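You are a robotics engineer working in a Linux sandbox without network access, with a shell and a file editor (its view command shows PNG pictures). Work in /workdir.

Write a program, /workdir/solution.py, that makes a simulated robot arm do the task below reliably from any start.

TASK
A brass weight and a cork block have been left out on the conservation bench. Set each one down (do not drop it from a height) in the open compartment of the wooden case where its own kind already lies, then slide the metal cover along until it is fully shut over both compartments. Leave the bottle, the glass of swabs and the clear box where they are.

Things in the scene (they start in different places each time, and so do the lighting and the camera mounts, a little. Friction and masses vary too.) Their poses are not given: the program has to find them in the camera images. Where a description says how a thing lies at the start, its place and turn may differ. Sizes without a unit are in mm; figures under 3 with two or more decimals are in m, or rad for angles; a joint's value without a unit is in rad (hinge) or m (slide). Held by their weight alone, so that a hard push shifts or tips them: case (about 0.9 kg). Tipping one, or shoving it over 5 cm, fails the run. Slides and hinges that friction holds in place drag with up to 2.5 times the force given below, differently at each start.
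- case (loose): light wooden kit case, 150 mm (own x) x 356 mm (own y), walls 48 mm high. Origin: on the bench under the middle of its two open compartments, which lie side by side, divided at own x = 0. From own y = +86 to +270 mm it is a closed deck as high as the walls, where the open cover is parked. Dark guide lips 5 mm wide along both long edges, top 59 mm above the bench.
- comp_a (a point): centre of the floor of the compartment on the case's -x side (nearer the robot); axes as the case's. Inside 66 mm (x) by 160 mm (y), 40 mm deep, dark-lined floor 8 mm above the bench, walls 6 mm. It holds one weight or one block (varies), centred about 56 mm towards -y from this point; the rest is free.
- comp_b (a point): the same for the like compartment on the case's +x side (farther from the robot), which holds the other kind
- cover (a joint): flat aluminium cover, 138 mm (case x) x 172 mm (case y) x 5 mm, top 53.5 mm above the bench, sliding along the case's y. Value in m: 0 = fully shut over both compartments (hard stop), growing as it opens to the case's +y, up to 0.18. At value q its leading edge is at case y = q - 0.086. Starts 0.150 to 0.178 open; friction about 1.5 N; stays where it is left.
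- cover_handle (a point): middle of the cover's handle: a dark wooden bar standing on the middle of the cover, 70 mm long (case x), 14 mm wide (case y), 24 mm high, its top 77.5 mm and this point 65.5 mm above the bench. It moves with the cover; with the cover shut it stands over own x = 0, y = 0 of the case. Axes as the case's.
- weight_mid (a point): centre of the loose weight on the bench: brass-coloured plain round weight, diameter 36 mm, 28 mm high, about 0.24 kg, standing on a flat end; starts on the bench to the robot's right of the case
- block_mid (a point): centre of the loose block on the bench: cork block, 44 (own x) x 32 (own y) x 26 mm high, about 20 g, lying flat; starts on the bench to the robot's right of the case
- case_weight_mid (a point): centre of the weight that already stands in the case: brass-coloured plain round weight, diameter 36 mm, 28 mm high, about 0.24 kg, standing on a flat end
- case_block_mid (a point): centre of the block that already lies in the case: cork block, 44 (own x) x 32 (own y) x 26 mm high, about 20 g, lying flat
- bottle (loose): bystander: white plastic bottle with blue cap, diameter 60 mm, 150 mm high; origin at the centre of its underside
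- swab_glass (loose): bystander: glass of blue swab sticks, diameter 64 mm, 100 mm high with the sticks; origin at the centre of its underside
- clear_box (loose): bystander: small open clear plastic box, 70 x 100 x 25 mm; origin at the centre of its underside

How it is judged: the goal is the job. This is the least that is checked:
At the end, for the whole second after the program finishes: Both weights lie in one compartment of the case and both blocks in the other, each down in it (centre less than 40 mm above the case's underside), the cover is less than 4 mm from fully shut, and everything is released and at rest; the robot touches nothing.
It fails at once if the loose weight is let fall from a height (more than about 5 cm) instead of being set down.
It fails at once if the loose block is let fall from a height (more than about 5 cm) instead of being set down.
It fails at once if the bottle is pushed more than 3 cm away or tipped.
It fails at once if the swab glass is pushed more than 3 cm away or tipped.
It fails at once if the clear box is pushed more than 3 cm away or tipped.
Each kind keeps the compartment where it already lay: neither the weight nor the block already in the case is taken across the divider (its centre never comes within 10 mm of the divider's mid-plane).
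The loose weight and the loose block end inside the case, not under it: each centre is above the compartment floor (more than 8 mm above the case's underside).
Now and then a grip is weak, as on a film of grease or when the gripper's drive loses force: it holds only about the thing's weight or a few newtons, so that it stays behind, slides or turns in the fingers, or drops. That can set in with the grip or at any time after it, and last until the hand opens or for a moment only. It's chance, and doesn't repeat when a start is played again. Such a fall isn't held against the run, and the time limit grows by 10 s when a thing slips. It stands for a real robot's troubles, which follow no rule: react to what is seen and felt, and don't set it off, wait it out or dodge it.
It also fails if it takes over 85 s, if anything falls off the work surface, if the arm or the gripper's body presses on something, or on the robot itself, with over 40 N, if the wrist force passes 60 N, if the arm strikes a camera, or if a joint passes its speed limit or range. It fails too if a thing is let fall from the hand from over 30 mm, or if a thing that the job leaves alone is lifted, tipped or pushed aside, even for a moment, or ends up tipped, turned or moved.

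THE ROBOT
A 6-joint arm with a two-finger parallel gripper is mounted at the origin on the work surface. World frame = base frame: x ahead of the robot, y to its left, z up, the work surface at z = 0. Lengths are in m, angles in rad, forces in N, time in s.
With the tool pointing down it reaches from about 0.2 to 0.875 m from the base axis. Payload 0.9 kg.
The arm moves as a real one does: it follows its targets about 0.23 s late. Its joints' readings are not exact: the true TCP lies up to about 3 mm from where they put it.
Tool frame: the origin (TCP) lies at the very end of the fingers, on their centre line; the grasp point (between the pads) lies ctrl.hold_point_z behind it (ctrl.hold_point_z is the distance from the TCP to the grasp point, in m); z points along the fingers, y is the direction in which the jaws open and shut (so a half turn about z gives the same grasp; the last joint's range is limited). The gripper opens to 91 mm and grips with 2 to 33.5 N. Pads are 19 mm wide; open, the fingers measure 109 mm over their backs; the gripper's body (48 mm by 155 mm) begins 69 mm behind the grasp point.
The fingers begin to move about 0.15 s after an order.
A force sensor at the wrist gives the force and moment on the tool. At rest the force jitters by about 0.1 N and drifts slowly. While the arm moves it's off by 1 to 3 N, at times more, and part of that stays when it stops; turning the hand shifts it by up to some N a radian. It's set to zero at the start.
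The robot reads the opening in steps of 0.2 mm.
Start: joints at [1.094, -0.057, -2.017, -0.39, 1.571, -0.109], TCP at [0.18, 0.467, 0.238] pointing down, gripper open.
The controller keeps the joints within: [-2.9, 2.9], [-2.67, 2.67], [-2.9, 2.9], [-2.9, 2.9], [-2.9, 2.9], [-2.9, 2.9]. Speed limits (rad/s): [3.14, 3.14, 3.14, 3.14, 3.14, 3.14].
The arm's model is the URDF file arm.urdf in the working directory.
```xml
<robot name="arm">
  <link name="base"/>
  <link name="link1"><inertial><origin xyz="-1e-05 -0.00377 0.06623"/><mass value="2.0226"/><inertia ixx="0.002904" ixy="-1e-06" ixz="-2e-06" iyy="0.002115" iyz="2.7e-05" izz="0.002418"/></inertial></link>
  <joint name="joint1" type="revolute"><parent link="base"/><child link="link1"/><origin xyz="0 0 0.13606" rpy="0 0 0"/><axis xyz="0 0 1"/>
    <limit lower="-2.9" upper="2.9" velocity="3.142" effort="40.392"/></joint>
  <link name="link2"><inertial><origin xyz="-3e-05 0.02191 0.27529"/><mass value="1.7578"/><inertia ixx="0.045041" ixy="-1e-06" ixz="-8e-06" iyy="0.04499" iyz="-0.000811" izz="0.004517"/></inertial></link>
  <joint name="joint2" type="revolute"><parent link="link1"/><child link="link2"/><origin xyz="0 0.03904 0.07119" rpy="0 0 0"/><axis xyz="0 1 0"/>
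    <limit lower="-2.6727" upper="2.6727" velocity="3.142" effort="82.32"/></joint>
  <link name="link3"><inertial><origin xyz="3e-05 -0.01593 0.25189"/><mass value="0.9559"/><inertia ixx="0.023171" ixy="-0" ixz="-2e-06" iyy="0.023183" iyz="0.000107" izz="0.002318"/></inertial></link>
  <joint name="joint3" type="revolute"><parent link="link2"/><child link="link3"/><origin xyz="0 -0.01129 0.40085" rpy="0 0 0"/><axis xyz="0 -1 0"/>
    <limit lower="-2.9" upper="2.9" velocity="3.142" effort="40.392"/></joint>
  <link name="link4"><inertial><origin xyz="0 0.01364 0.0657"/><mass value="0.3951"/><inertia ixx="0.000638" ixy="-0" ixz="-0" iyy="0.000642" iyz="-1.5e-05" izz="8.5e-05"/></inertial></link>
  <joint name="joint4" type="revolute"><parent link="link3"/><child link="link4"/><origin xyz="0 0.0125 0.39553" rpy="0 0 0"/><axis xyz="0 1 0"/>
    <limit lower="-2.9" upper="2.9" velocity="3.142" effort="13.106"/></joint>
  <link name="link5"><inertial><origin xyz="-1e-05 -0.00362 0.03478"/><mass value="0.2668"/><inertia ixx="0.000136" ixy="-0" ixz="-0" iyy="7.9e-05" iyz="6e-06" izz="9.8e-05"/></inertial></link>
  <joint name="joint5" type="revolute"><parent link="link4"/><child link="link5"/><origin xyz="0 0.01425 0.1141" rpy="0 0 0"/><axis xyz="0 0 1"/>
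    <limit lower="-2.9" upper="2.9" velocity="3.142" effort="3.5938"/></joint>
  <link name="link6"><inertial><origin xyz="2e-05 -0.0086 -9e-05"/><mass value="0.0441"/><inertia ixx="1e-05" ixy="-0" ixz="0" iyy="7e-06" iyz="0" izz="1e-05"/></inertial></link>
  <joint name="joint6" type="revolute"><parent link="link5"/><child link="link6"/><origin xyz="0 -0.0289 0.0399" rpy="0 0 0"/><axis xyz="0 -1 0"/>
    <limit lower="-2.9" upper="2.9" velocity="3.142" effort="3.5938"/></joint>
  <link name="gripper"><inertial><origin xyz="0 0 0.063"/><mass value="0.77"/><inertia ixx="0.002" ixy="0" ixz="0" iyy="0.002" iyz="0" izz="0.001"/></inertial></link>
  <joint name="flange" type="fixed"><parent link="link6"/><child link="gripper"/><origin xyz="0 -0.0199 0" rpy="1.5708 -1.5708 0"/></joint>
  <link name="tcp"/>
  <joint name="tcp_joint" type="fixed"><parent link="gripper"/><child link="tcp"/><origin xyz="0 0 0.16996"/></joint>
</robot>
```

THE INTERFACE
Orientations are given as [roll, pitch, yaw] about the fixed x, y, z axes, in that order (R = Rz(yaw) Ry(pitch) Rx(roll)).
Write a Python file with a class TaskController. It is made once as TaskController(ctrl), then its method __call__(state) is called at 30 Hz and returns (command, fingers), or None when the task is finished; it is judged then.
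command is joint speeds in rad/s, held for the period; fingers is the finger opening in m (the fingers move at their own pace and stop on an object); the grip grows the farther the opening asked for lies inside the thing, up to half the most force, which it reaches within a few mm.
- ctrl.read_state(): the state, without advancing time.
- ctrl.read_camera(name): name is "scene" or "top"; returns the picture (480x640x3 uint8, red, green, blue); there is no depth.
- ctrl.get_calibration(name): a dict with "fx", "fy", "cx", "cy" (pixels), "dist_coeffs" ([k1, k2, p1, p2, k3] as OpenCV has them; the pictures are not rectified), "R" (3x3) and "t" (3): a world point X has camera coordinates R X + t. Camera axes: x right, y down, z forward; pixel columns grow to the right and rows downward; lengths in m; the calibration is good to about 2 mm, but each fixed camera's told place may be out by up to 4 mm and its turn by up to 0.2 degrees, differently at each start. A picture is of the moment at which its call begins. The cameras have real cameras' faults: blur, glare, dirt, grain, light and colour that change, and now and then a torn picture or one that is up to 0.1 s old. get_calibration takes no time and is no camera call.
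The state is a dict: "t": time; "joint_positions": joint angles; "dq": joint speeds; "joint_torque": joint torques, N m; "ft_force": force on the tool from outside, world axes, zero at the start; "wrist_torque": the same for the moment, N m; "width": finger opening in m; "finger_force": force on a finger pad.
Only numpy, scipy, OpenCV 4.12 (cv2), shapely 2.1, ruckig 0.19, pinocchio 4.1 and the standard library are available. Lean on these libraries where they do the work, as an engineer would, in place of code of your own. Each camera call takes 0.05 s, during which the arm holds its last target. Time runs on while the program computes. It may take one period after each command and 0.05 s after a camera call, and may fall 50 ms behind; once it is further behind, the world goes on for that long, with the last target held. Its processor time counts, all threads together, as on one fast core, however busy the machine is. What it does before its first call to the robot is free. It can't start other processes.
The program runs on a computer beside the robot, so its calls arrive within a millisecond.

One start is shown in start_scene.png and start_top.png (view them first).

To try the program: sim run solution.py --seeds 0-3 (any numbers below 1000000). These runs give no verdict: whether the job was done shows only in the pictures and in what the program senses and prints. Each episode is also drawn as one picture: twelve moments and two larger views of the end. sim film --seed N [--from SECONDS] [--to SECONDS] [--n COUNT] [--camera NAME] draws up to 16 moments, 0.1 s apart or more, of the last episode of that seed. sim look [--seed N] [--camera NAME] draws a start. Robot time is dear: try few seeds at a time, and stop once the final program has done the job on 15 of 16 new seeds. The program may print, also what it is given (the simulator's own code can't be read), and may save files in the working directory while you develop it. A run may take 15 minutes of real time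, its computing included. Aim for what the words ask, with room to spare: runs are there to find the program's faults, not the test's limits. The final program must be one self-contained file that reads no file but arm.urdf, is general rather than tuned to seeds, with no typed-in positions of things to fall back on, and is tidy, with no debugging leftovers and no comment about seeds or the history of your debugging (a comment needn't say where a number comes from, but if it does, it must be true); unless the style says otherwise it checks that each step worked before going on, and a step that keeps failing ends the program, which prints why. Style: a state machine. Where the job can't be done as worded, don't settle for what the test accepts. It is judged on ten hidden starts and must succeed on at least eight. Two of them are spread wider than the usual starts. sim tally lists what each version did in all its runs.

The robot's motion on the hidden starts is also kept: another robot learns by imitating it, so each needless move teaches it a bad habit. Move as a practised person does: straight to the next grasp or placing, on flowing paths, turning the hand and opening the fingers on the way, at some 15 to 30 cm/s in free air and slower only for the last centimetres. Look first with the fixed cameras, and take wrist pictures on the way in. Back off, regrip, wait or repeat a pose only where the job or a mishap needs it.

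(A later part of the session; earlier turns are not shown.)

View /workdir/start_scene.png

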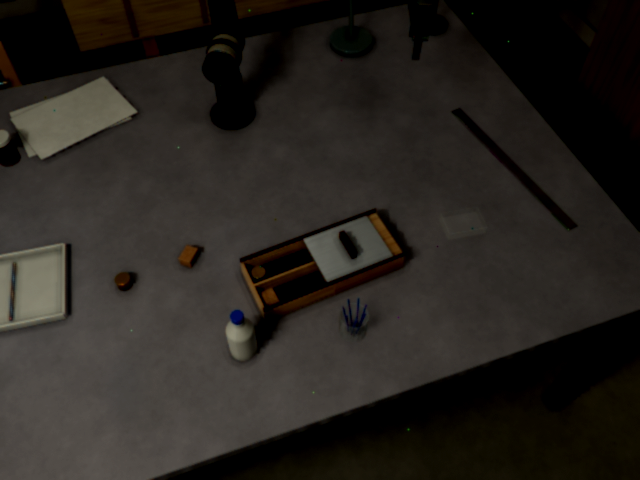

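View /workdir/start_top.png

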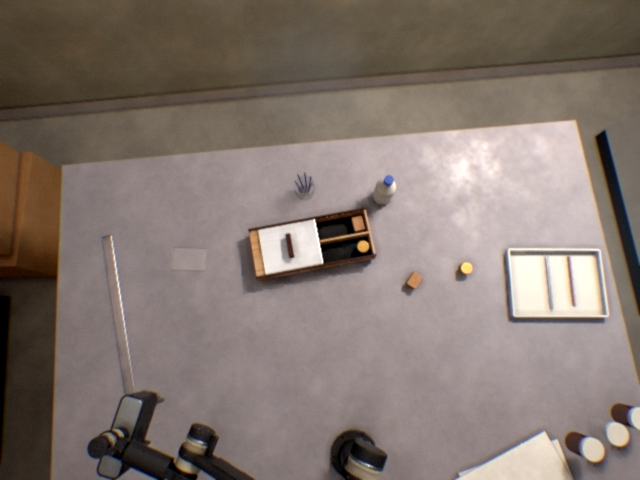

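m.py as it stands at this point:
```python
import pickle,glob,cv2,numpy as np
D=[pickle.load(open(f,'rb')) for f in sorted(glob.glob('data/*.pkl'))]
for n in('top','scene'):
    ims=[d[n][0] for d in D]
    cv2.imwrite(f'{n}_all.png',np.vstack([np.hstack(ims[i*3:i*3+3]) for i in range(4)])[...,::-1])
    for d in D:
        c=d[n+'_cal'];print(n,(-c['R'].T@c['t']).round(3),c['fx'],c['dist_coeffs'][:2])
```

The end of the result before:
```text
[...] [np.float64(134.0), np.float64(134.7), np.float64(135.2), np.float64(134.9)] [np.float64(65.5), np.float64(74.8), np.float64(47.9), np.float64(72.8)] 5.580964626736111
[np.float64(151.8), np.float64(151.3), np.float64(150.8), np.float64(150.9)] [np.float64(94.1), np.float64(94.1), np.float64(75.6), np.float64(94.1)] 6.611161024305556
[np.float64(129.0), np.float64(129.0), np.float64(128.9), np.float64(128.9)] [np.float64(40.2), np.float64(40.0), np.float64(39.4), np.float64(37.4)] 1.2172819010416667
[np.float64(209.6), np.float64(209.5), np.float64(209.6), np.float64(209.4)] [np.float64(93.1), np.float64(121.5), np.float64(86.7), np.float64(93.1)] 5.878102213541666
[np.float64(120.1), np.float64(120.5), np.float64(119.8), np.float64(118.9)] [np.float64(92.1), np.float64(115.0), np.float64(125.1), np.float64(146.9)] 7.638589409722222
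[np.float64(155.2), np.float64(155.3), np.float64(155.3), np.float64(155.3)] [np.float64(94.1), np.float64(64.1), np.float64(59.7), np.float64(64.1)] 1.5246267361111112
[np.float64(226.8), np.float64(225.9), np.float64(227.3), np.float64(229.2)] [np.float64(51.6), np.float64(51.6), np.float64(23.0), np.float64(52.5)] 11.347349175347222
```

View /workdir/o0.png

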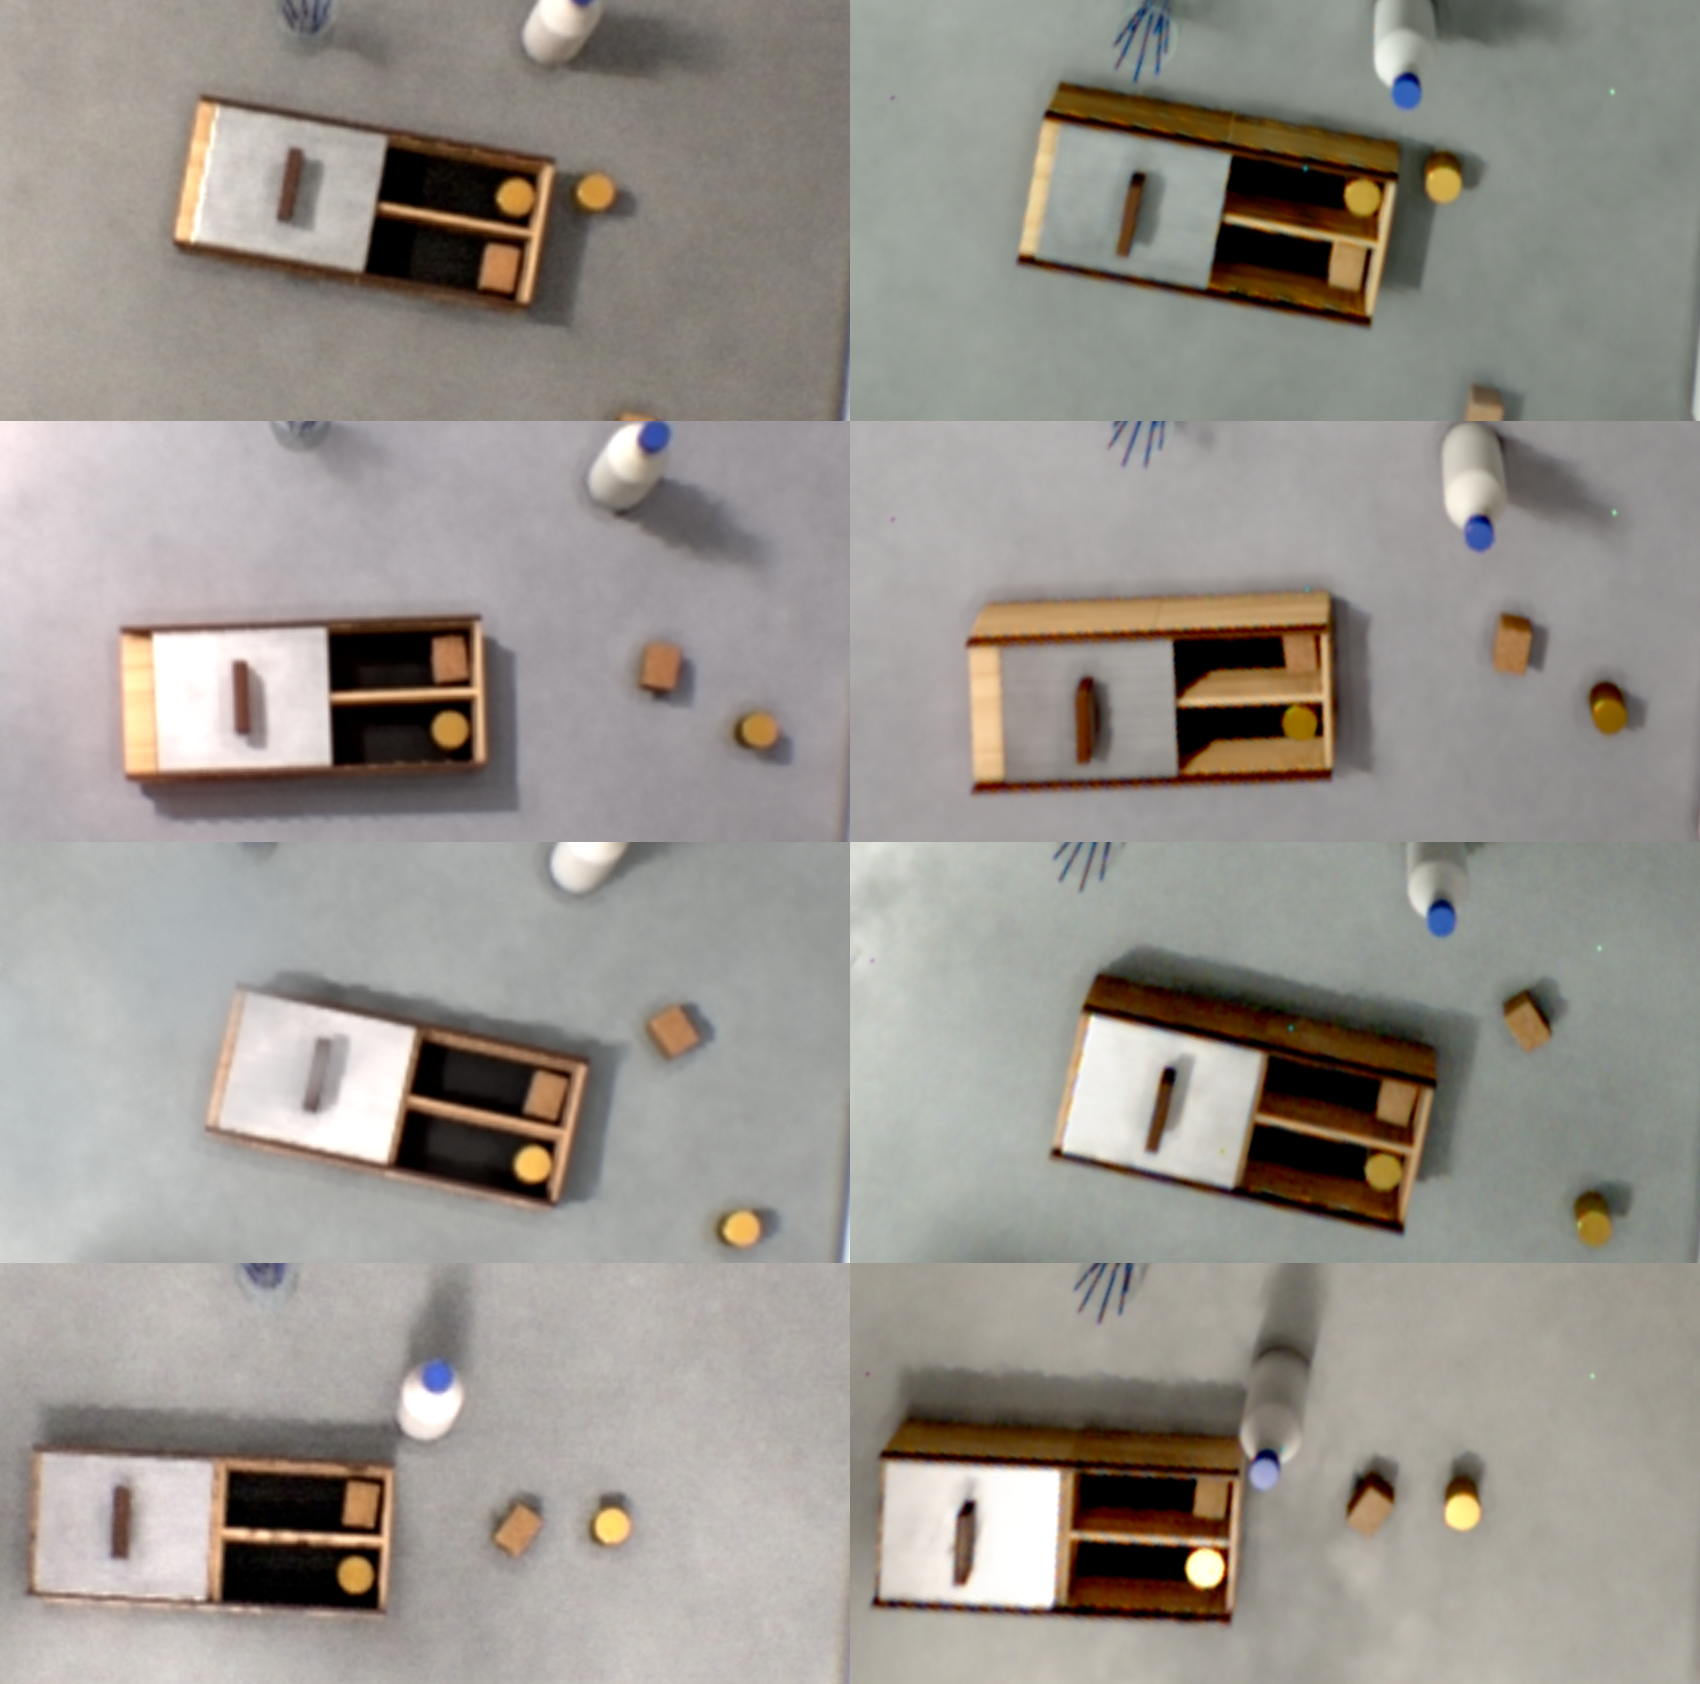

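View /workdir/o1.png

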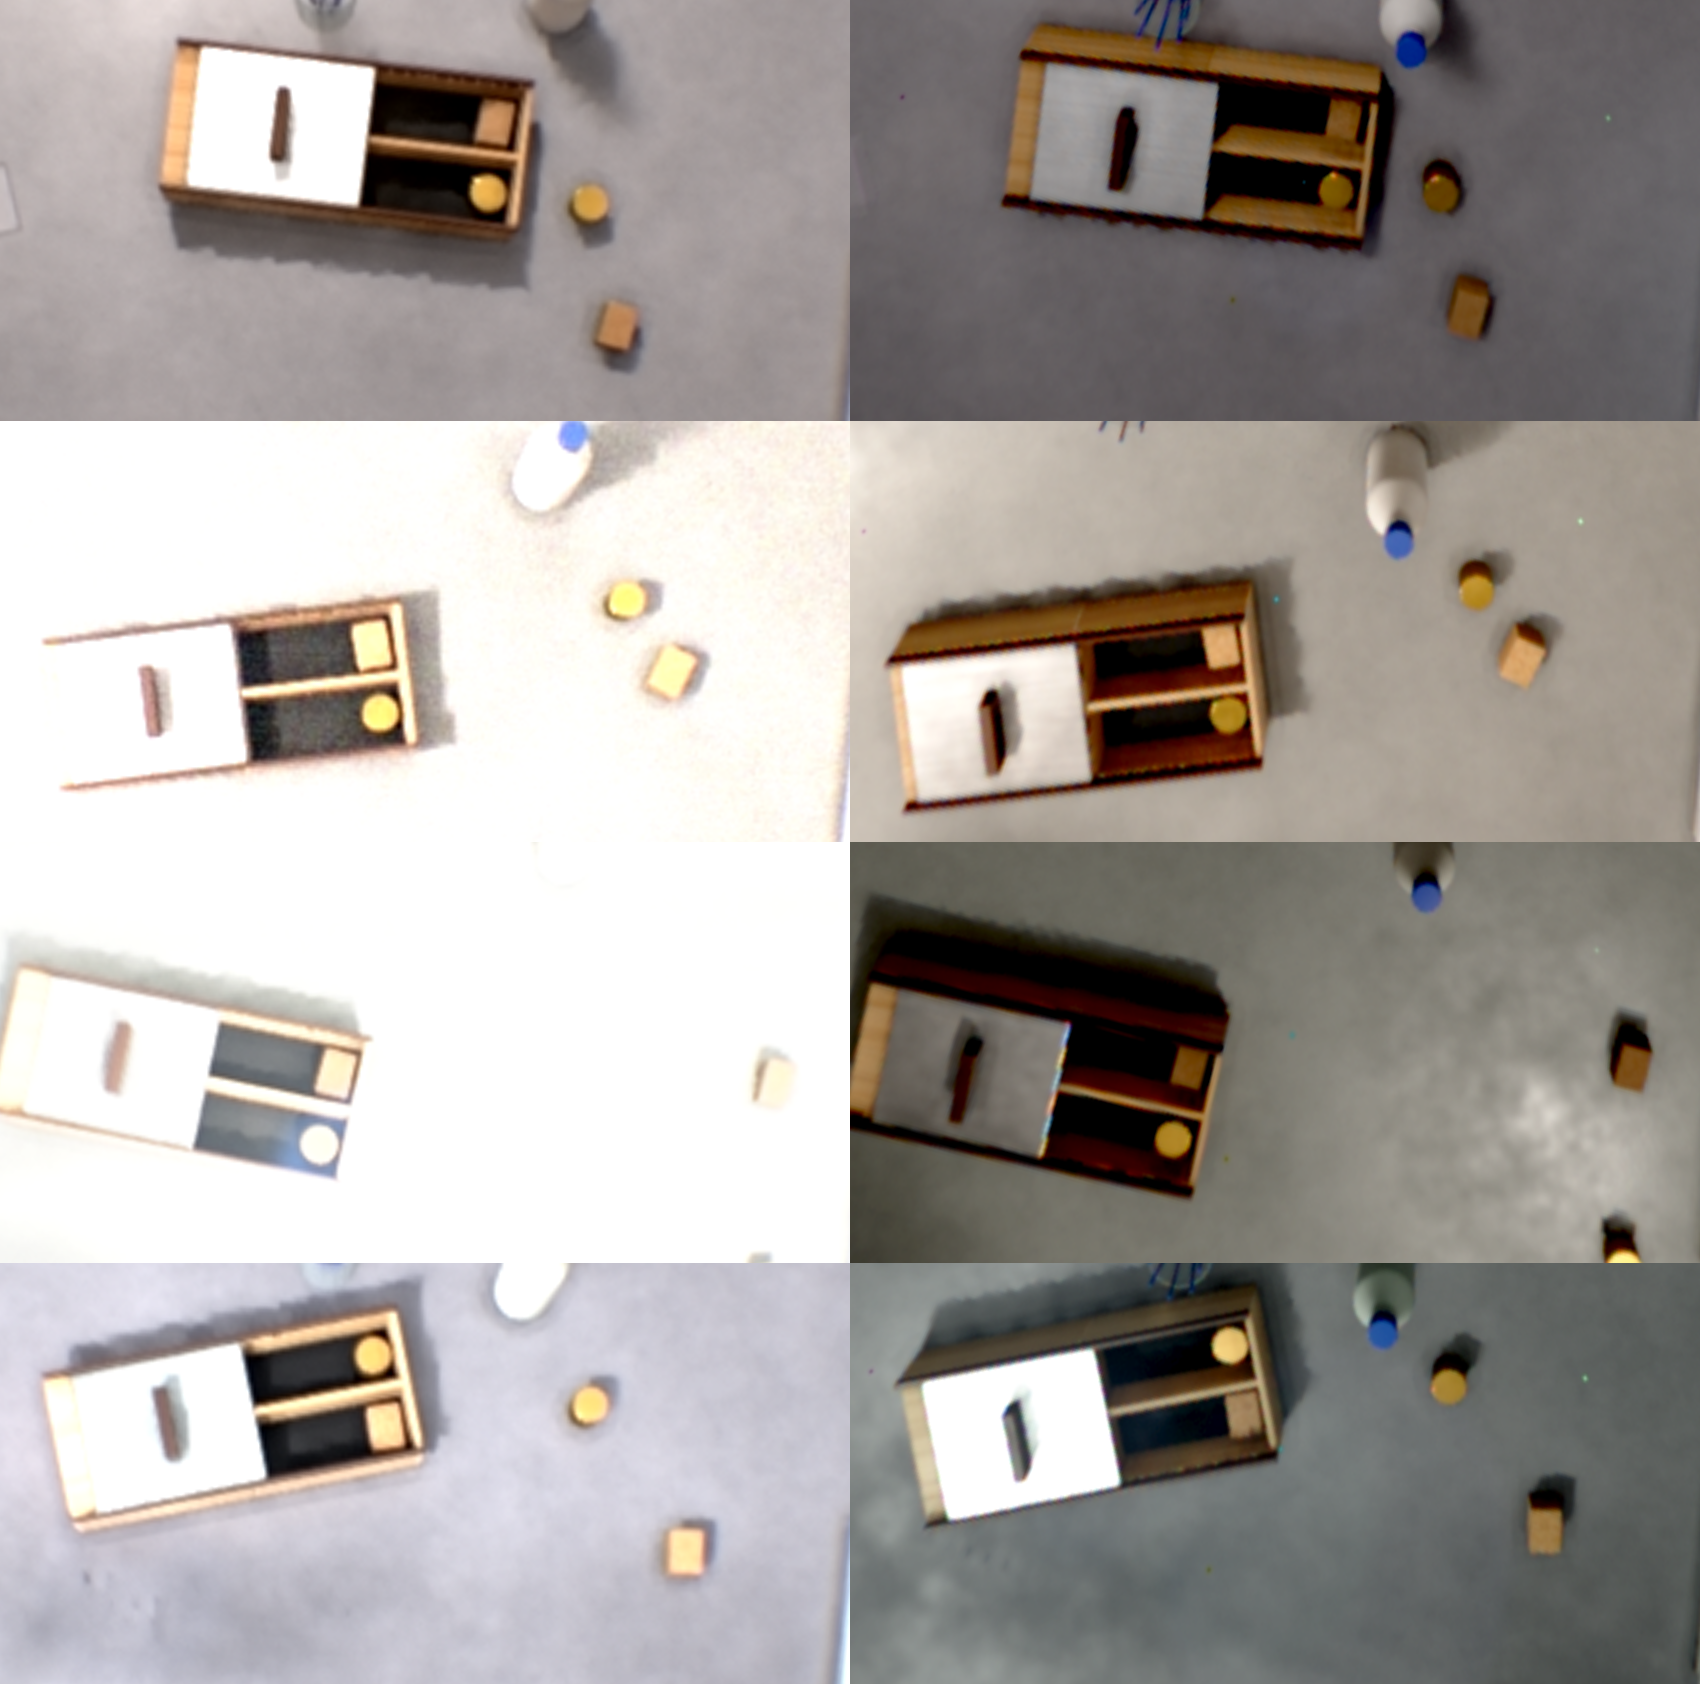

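```bash
cd /workdir; cat > part_vision.py <<'E'
"""Put a brass weight and a cork block in with their own kind in a case, then shut its cover.

Both fixed cameras are searched for the known shapes; a state machine then picks, places and
slides on blended paths, watching the fingers and the wrist force, and looks again after a mishap.
"""
import itertools
from dataclasses import dataclass, field, replace

import cv2
import numpy as np
import pinocchio as pin
from scipy.interpolate import make_interp_spline
from scipy.ndimage import gaussian_filter1d, maximum_filter
from shapely import MultiPoint, Point, Polygon

cv2.setNumThreads(1)

# Sizes from the task description (m).
FLOOR_Z, WALL_Z, COVER_Z, LIP_Z, HANDLE_Z = 0.008, 0.048, 0.0535, 0.059, 0.0775
CASE_X, CASE_Y0, CASE_Y1 = 0.075, -0.086, 0.270
COMP_X, COMP_HALF_X, COMP_HALF_Y = 0.036, 0.033, 0.080
COVER_HALF_X, COVER_HALF_Y, COVER_TRAVEL = 0.069, 0.086, 0.18
HANDLE_HALF_X, HANDLE_HALF_Y = 0.035, 0.007
RESIDENT_Y = -0.056
BOTTLE_R, BOTTLE_H, GLASS_R, GLASS_H = 0.030, 0.150, 0.032, 0.100
FINGER_T, PAD_W, MAX_OPEN = 0.009, 0.019, 0.091
BODY_HALF_X, BODY_HALF_Y, BODY_Z = 0.024, 0.0775, 0.080

SEARCH_X, SEARCH_Y = (0.20, 0.92), (-0.62, 0.62)    # the bench within the arm's reach


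def rot_z(yaw):
    c, s = np.cos(yaw), np.sin(yaw)
    return np.array([[c, -s, 0.0], [s, c, 0.0], [0.0, 0.0, 1.0]])


def wrap(angle, period):
    return (angle + period / 2) % period - period / 2


def rectangle(centre, yaw, half_x, half_y):
    corners = np.array([[1, 1], [-1, 1], [-1, -1], [1, -1]]) * [half_x, half_y]
    return Polygon(corners @ rot_z(yaw)[:2, :2].T + centre[:2])


# ---------------------------------------------------------------- shapes
# A wire is an array (n, 4, 3) of edge samples: point, tangent and the normals of the two faces
# that meet there. On a curved face the tangent is doubled: such an edge shows only as an outline.

def box_wire(low, high, step):
    low, high, axes = np.array(low, float), np.array(high, float), np.eye(3)
    rows = []
    for i, a, b in itertools.product(range(3), (0, 1), (0, 1)):
        j, k = (i + 1) % 3, (i + 2) % 3
        n = int(round((high[i] - low[i]) / step))
        edge = np.empty((n, 4, 3))
        edge[:, 0, i] = low[i] + (np.arange(n) + 0.5) / max(n, 1) * (high[i] - low[i])
        edge[:, 0, j], edge[:, 0, k] = (low, high)[a][j], (low, high)[b][k]
        edge[:, 1:] = axes[i], axes[j] * (2 * a - 1), axes[k] * (2 * b - 1)
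        rows.append(edge)
    return np.concatenate(rows)


def cylinder_wire(radius, height, n=24):
    """Upright cylinder about its centre."""
    up, rows = np.array([0.0, 0.0, 1.0]), []
    for angle in np.arange(n) * 2 * np.pi / n:
        out, along = rot_z(angle).T[:2]
        rows += [[radius * out + s * height / 2 * up, along, out, s * up] for s in (-1, 1)]
        rows += [[radius * out + s * height * up, 2 * up, rot_z(np.pi / n) @ out, rot_z(-np.pi / n) @ out]
                 for s in (-0.33, 0.0, 0.33)]
    return np.array(rows)


@dataclass(frozen=True, eq=False)
class Shape:
    """One way in which a thing can lie."""
    kind: str
    size: tuple
    wire: np.ndarray
    round: bool = False
    as_found: bool = False


def block_shape(size, as_found=False):
    half = np.array(size) / 2
    return Shape("block", size, box_wire(-half, half, 0.005), as_found=as_found)


WEIGHT = Shape("weight", (0.036, 0.036, 0.028), cylinder_wire(0.018, 0.028), round=True, as_found=True)
BLOCK = block_shape((0.044, 0.032, 0.026), as_found=True)
TUMBLED = [Shape("weight", (0.028, 0.036, 0.036), WEIGHT.wire[:, :, ::-1]),
           block_shape((0.044, 0.026, 0.032)), block_shape((0.032, 0.026, 0.044))]


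@dataclass(eq=False)
class Thing:
    shape: Shape
    centre: np.ndarray
    yaw: float = 0.0
    score: float = 0.0

    @property
    def bottom(self):
        return self.centre[2] - self.shape.size[2] / 2

    @property
    def top(self):
        return self.centre[2] + self.shape.size[2] / 2

    def outline(self):
        if self.shape.round:
            return Point(self.centre[:2]).buffer(self.shape.size[0] / 2)
        return rectangle(self.centre, self.yaw, self.shape.size[0] / 2, self.shape.size[1] / 2)


@dataclass
class Case:
    origin: np.ndarray
    yaw: float
    opening: float

    def world(self, x, y, z):
        return self.origin + rot_z(self.yaw) @ [x, y, z]

    def local(self, points):
        return (points - self.origin) @ rot_z(self.yaw)

    def body_boxes(self):
        inner = COMP_X + COMP_HALF_X
        return [((-CASE_X, CASE_Y0, 0), (-inner, CASE_Y1, LIP_Z)),
                ((inner, CASE_Y0, 0), (CASE_X, CASE_Y1, LIP_Z)),
                ((-inner, CASE_Y0, 0), (inner, -COMP_HALF_Y, WALL_Z)),
                ((-inner, COMP_HALF_Y, 0), (inner, CASE_Y1, WALL_Z)),
                ((-0.003, -COMP_HALF_Y, FLOOR_Z), (0.003, COMP_HALF_Y, WALL_Z))]

    def cover_boxes(self):
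        q = self.opening
        return [((-COVER_HALF_X, q - COVER_HALF_Y, COVER_Z - 0.005), (COVER_HALF_X, q + COVER_HALF_Y, COVER_Z)),
                ((-HANDLE_HALF_X, q - HANDLE_HALF_Y, COVER_Z), (HANDLE_HALF_X, q + HANDLE_HALF_Y, HANDLE_Z))]

    def hides(self, points, eye):
        """Which of the points the case hides from a camera at `eye`."""
        boxes = np.array(self.body_boxes() + self.cover_boxes())
        start = self.local(points)
        ray = self.local(eye) - start
        ray /= np.linalg.norm(ray, axis=1, keepdims=True)
        t = (boxes[:, :, None] - start) / (ray + 1e-12)
        enter, leave = t.min(1).max(-1), t.max(1).min(-1)
        return (leave > np.maximum(enter, 0) + 0.002).any(0)


# ---------------------------------------------------------------- vision

class View:
    """One camera's picture, with the edge and colour maps that shapes are scored against."""

    def __init__(self, frames, calibration):
        c = calibration
        K = np.array([[c["fx"], 0, c["cx"]], [0, c["fy"], c["cy"]], [0, 0, 1]])
        R, t = np.asarray(c["R"]), np.asarray(c["t"])
        self.M, self.eye = K @ R, -R.T @ t
        self.image = image = self.merge(frames)
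        if np.any(c["dist_coeffs"]):
            self.image = image = cv2.undistort(image, K, np.asarray(c["dist_coeffs"]))
        bench = np.median(self.plan(image, 0.0, 0.02).reshape(-1, 3), axis=0)
        image = cv2.transform(image, np.diag(1 / np.maximum(bench, 1.0)))
        self.colour = cv2.GaussianBlur(image, (0, 0), 0.7)
        r, g, b = cv2.split(self.colour)
        total = r + g + b + 0.3
        self.warm, self.blue = (r - b) / total, (b - np.maximum(r, g)) / total
        self.light = cv2.sqrt(total / 3)
        tone = cv2.sqrt(self.colour + 0.05)
        gx, gy = (cv2.Scharr(tone, -1, *d, scale=1 / 32) for d in ((1, 0), (0, 1)))
        self.tensor = cv2.merge([cv2.transform(p, np.ones((1, 3))) for p in (gx * gx, gx * gy, gy * gy)])

    @staticmethod
    def merge(frames):
        """Median of three exposure-matched frames: drops grain and a torn picture."""
        levels = [f[::8, ::8].mean() + 1e-3 for f in frames]
        a, b, c = (f.astype(np.float32) * np.float32(max(levels) / m) for f, m in zip(frames, levels))
        return np.maximum(np.minimum(a, b), np.minimum(np.maximum(a, b), c))

    def pixels(self, points):
        h = (points - self.eye) @ self.M.T
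        return (h[..., :2] / h[..., 2:]).astype(np.float32)

    def sample(self, picture, points):
        return cv2.remap(picture, self.pixels(points), None, cv2.INTER_LINEAR)

    def plan(self, picture, z, res):
        """The picture laid on the plane at height z; rows run along x and columns along y."""
        grid = np.array([[0, res, SEARCH_X[0]], [res, 0, SEARCH_Y[0]], [0, 0, z]]) - np.outer(self.eye, [0, 0, 1])
        size = int(np.ptp(SEARCH_Y) / res), int(np.ptp(SEARCH_X) / res)
        return cv2.warpPerspective(picture, self.M @ grid, size, flags=cv2.INTER_LINEAR | cv2.WARP_INVERSE_MAP,
                                   borderMode=cv2.BORDER_REPLICATE)

    def visible(self, wire, case=None):
        """The part of a wire (in world axes) that this camera sees."""
        front = np.einsum("nij,nj->ni", wire[:, 2:], self.eye - wire[:, 0]) > 0
        curved = np.abs(wire[:, 1]).max(1) > 1.2
        seen = np.where(curved, front[:, 0] != front[:, 1], front.any(1))
        if case is not None:
            seen[seen] = ~case.hides(wire[seen, 0], self.eye)
        return seen

    def edge_support(self, wire, shifts):
        """Per shift and sample, how clearly (0 to 1) the picture has an edge along the wire."""
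        along = self.pixels(wire[:, 0] + 0.01 * wire[:, 1]) - self.pixels(wire[:, 0])
        tx, ty = (along / (np.linalg.norm(along, axis=1, keepdims=True) + 1e-9)).T
        xx, xy, yy = np.moveaxis(self.sample(self.tensor, wire[:, 0] + shifts[:, None]), -1, 0)
        across = np.clip(xx * ty * ty - 2 * xy * tx * ty + yy * tx * tx, 0, None)
        strength = np.clip(np.sqrt(across) - np.sqrt(np.abs(xx + yy - across)), 0, None)
        return strength / (strength + 0.08)


def plan_point(row, column, z, res):
    return np.array([SEARCH_X[0] + row * res, SEARCH_Y[0] + column * res, z])


def peaks(score, spacing, floor, count):
    rows, columns = np.nonzero((score == maximum_filter(score, spacing)) & (score > floor))
    order = np.argsort(-score[rows, columns])[:count]
    return list(zip(rows[order], columns[order]))


def posed(wire, origin, yaw):
    wire = wire @ rot_z(yaw).T
    wire[:, 0] += origin
    return wire


def fit_wire(views, wire, origin, yaw, stages, case=None):
    """Coarse-to-fine search of place and turn. A stage is (step, steps each way, turns to try)."""
    score = 0.0
    for step, reach, turns in stages:
        span = np.arange(-reach, reach + 1) * step
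        shifts = np.array(list(itertools.product(span, span, [0.0])))
        table = np.zeros((len(turns), len(shifts)))
        for view in views:
            unhidden = wire if case is None else wire[~case.hides(posed(wire, origin, yaw)[:, 0], view.eye)]
            for row, turn in zip(table, turns):
                edges = posed(unhidden, origin, yaw + turn)
                edges = edges[view.visible(edges)]
                if len(edges):
                    row += view.edge_support(edges, shifts).sum(1) / (len(edges) + 8) / len(views)
        i, j = np.unravel_index(table.argmax(), table.shape)
        origin, yaw, score = origin + shifts[j], yaw + turns[i], table[i, j]
    return origin, yaw, score


def spread(step, reach):
    return np.arange(-reach, reach + 1) * step


def case_wire(case):
    """The case's edges that show as lines; the joins between its boards and at its feet do not."""
    wire = np.concatenate([box_wire(*box, 0.012) for box in case.body_boxes()])
    return wire[(np.abs(wire[:, 1, 2]) < 0.5) & ((wire[:, 0, 2] > 0.04) | (np.abs(wire[:, 0, 0]) > 0.074))]


def cover_wire(case):
    wire = np.concatenate([box_wire(*box, 0.006) for box in case.cover_boxes()])
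    on_top = np.isclose(wire[:, 0, 2], COVER_Z) & (np.abs(wire[:, 0, 1] - case.opening) > 0.08)
    return wire[(on_top & (np.abs(wire[:, 1, 0]) > 0.5)) | np.isclose(wire[:, 0, 2], HANDLE_Z)]


def search_case(views):
    """Rough poses of the open case, from a template of its light and its colour."""
    res, half = 0.006, 36
    pictures = []
    for view in views:
        picture = cv2.merge([view.light, 2 * view.warm])
        pictures.append(view.plan(cv2.blur(picture, (2, 2), anchor=(0, 0)), WALL_Z, res))
    picture = cv2.copyMakeBorder(sum(pictures) / len(views), *[half] * 4, cv2.BORDER_REPLICATE)
    middle = (CASE_Y0 + CASE_Y1) / 2
    u, v = np.meshgrid(spread(res, half), spread(res, half), indexing="ij")
    found = []
    for yaw in spread(np.radians(6), 10):
        x = np.abs(u * np.cos(yaw) + v * np.sin(yaw))
        y = v * np.cos(yaw) - u * np.sin(yaw) + middle
        template = np.zeros(u.shape + (2,), np.float32)
        template[(x < CASE_X) & (y > CASE_Y0) & (y < CASE_Y1)] = -0.2, 0.3
        template[(x > 0.003) & (x < 0.069) & (np.abs(y) < COMP_HALF_Y)] = -0.6, 0.1
        template[(x > 0.015) & (x < 0.057) & (np.abs(y - RESIDENT_Y) < 0.017)] = 0.0, 0.4
        template[(x < 0.069) & (y > 0.08) & (y < 0.25)] = 0.1, 0.0
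        template[(x < HANDLE_HALF_X) & (np.abs(y - 0.165) < 0.012)] = -0.15, 0.15
        match = cv2.matchTemplate(picture, template, cv2.TM_CCOEFF)
        row, column = np.unravel_index(match.argmax(), match.shape)
        found.append((match.max(), yaw, plan_point(row, column, 0.0, res) - rot_z(yaw) @ [0, middle, 0]))
    _, yaw, origin = max(found, key=lambda f: f[0])
    return Case(origin, yaw, 0.164)


def fit_cover(views, case, low=-0.006, high=COVER_TRAVEL + 0.006):
    shut = replace(case, opening=0.0)
    wire = posed(cover_wire(shut), case.origin, case.yaw)
    openings = np.arange(low, high, 0.0007)
    shifts = np.outer(openings, rot_z(case.yaw)[:, 1])
    support = sum(view.edge_support(wire, shifts).mean(1) for view in views)
    return replace(case, opening=float(openings[support.argmax()]))


def fit_case(views, case):
    """Fit the case in each camera, then move the cameras so that they agree on it."""
    fits = []
    for view in views:
        fit = case
        for stages in ([(0.0025, 6, spread(0.017, 3))],
                       [(0.0012, 2, spread(0.006, 2)), (0.0005, 2, spread(0.002, 2))]):
            wire = case_wire(fit)
            if fit is not case:
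                wire = np.concatenate([wire, cover_wire(fit)])
            wire = wire[view.visible(posed(wire, fit.origin, fit.yaw), fit)]
            origin, yaw, score = fit_wire([view], wire, fit.origin, fit.yaw, stages)
            fit = fit_cover([view], Case(origin, yaw, fit.opening))
        fits.append((fit, score))
    return fits
E
cat > t1.py <<'E'
import pickle,glob,time,sys
exec(open('part_vision.py').read())
D=[pickle.load(open(f,'rb')) for f in sorted(glob.glob('data/*.pkl'))]
rows=[]
def draw(v,wires,c,half=(110,60),S=4):
    im=cv2.resize((np.clip(v.colour*0.5,0,1)**0.7*255).astype('u1'),None,fx=S,fy=S,interpolation=cv2.INTER_CUBIC)
    for w in wires:
        for p in v.pixels(w[:,0]): cv2.circle(im,tuple(((p+.5)*S-.5).round().astype(int).tolist()),1,(0,255,0),-1)
    p=v.pixels(c)*S
    return cv2.getRectSubPix(im,(half[0]*S*2*3//4,half[1]*S*2*3//4),(float(p[0]),float(p[1])))
for d in D:
    t0=time.process_time()
    V=[View(d[n][:3],d[n+'_cal']) for n in('top','scene')]
    t1=time.process_time()
    c=search_case(V);t2=time.process_time()
    F=fit_case(V,c);t3=time.process_time()
    print(np.round([t1-t0,t2-t1,t3-t2],2),(c.origin*1e3).round(),np.degrees(c.yaw).round(),*[f"| {(f.origin[:2]*1e3).round(1)} {np.degrees(f.yaw):.1f} q{f.opening*1e3:.1f} s{s:.2f}" for f,s in F],((F[0][0].origin-F[1][0].origin)*1e3).round(1))
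    r=[]
    for v,(f,s) in zip(V,F):
        w=posed(np.concatenate([case_wire(f),cover_wire(f)]),f.origin,f.yaw)
        r.append(draw(v,[w[v.visible(w,f)]],f.world(0,.09,.04)))
    rows.append(np.hstack(r))
cv2.imwrite('o0.png',np.vstack([rows[i] for i in (0,1,6,8,11)])[...,::-1])
E
OMP_NUM_THREADS=1 OPENBLAS_NUM_THREADS=1 python3 t1.py
```

View /workdir/o0.png

```text
[1.03 0.6  0.14] [559. -98.   0.] -12.0 | [ 560.2 -103. ] -10.2 q166.2 s0.60 | [555.1 -98.5] -10.1 q164.8 s0.66 [ 5.1 -4.5  0. ]
[0.4  0.51 0.15] [500. -52.   0.] 0.0 | [507.4 -44.5] 1.7 q151.5 s0.56 | [509.5 -45. ] 1.8 q152.9 s0.62 [-2.1  0.5  0. ]
[0.12 0.63 0.16] [651.  16.   0.] 12.0 | [642.3  26. ] 11.4 q156.4 s0.50 | [649.8  19.2] 10.5 q158.5 s0.67 [-7.5  6.8  0. ]
[0.07 0.6  0.15] [ 505. -134.    0.] -12.0 | [ 506.1 -134. ] -11.7 q170.4 s0.51 | [ 494.2 -133.5] -12.6 q172.5 s0.63 [11.9 -0.5  0. ]
[0.06 0.61 0.12] [544.  63.   0.] -6.0 | [543.8  76.3] -5.5 q149.4 s0.49 | [540.7  75. ] -5.0 q150.8 s0.64 [3.1 1.3 0. ]
[0.07 0.55 0.09] [583. -50.   0.] -12.0 | [581.1 -52.5] -10.8 q164.8 s0.56 | [581.6 -52.5] -10.8 q167.6 s0.70 [-0.5  0.   0. ]
[0.06 0.45 0.08] [512.  50.   0.] 0.0 | [510.  47.] -2.5 q178.1 s0.51 | [510.8  47. ] -3.5 q177.4 s0.66 [-0.8  0.   0. ]
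[0.05 0.47 0.08] [628. -87.   0.] -6.0 | [631.9 -86.8] -6.7 q157.1 s0.58 | [631.6 -85. ] -7.1 q157.8 s0.68 [ 0.3 -1.8  0. ]
[0.06 0.47 0.09] [516.  33.   0.] 6.0 | [516.8  30. ] 7.1 q-3.9 s0.42 | [515.6  32. ] 7.7 q169.0 s0.65 [ 1.2 -2.   0. ]
[0.06 0.61 0.12] [522.  21.   0.] 6.0 | [523.7  20. ] 7.4 q172.5 s0.57 | [530.3  17.5] 7.5 q171.8 s0.57 [-6.6  2.5  0. ]
[0.06 0.48 0.1 ] [574.  -9.   0.] -6.0 | [564.9 -12. ] -8.9 q162.7 s0.55 | [570.1  -9.5] -9.3 q165.5 s0.66 [-5.2 -2.5  0. ]
[0.14 0.64 0.15] [535.  70.   0.] -12.0 | [530.6  78.8] -11.0 q150.8 s0.32 | [527.4  75. ] -11.5 q152.2 s0.58 [3.2 3.8 0. ]
```

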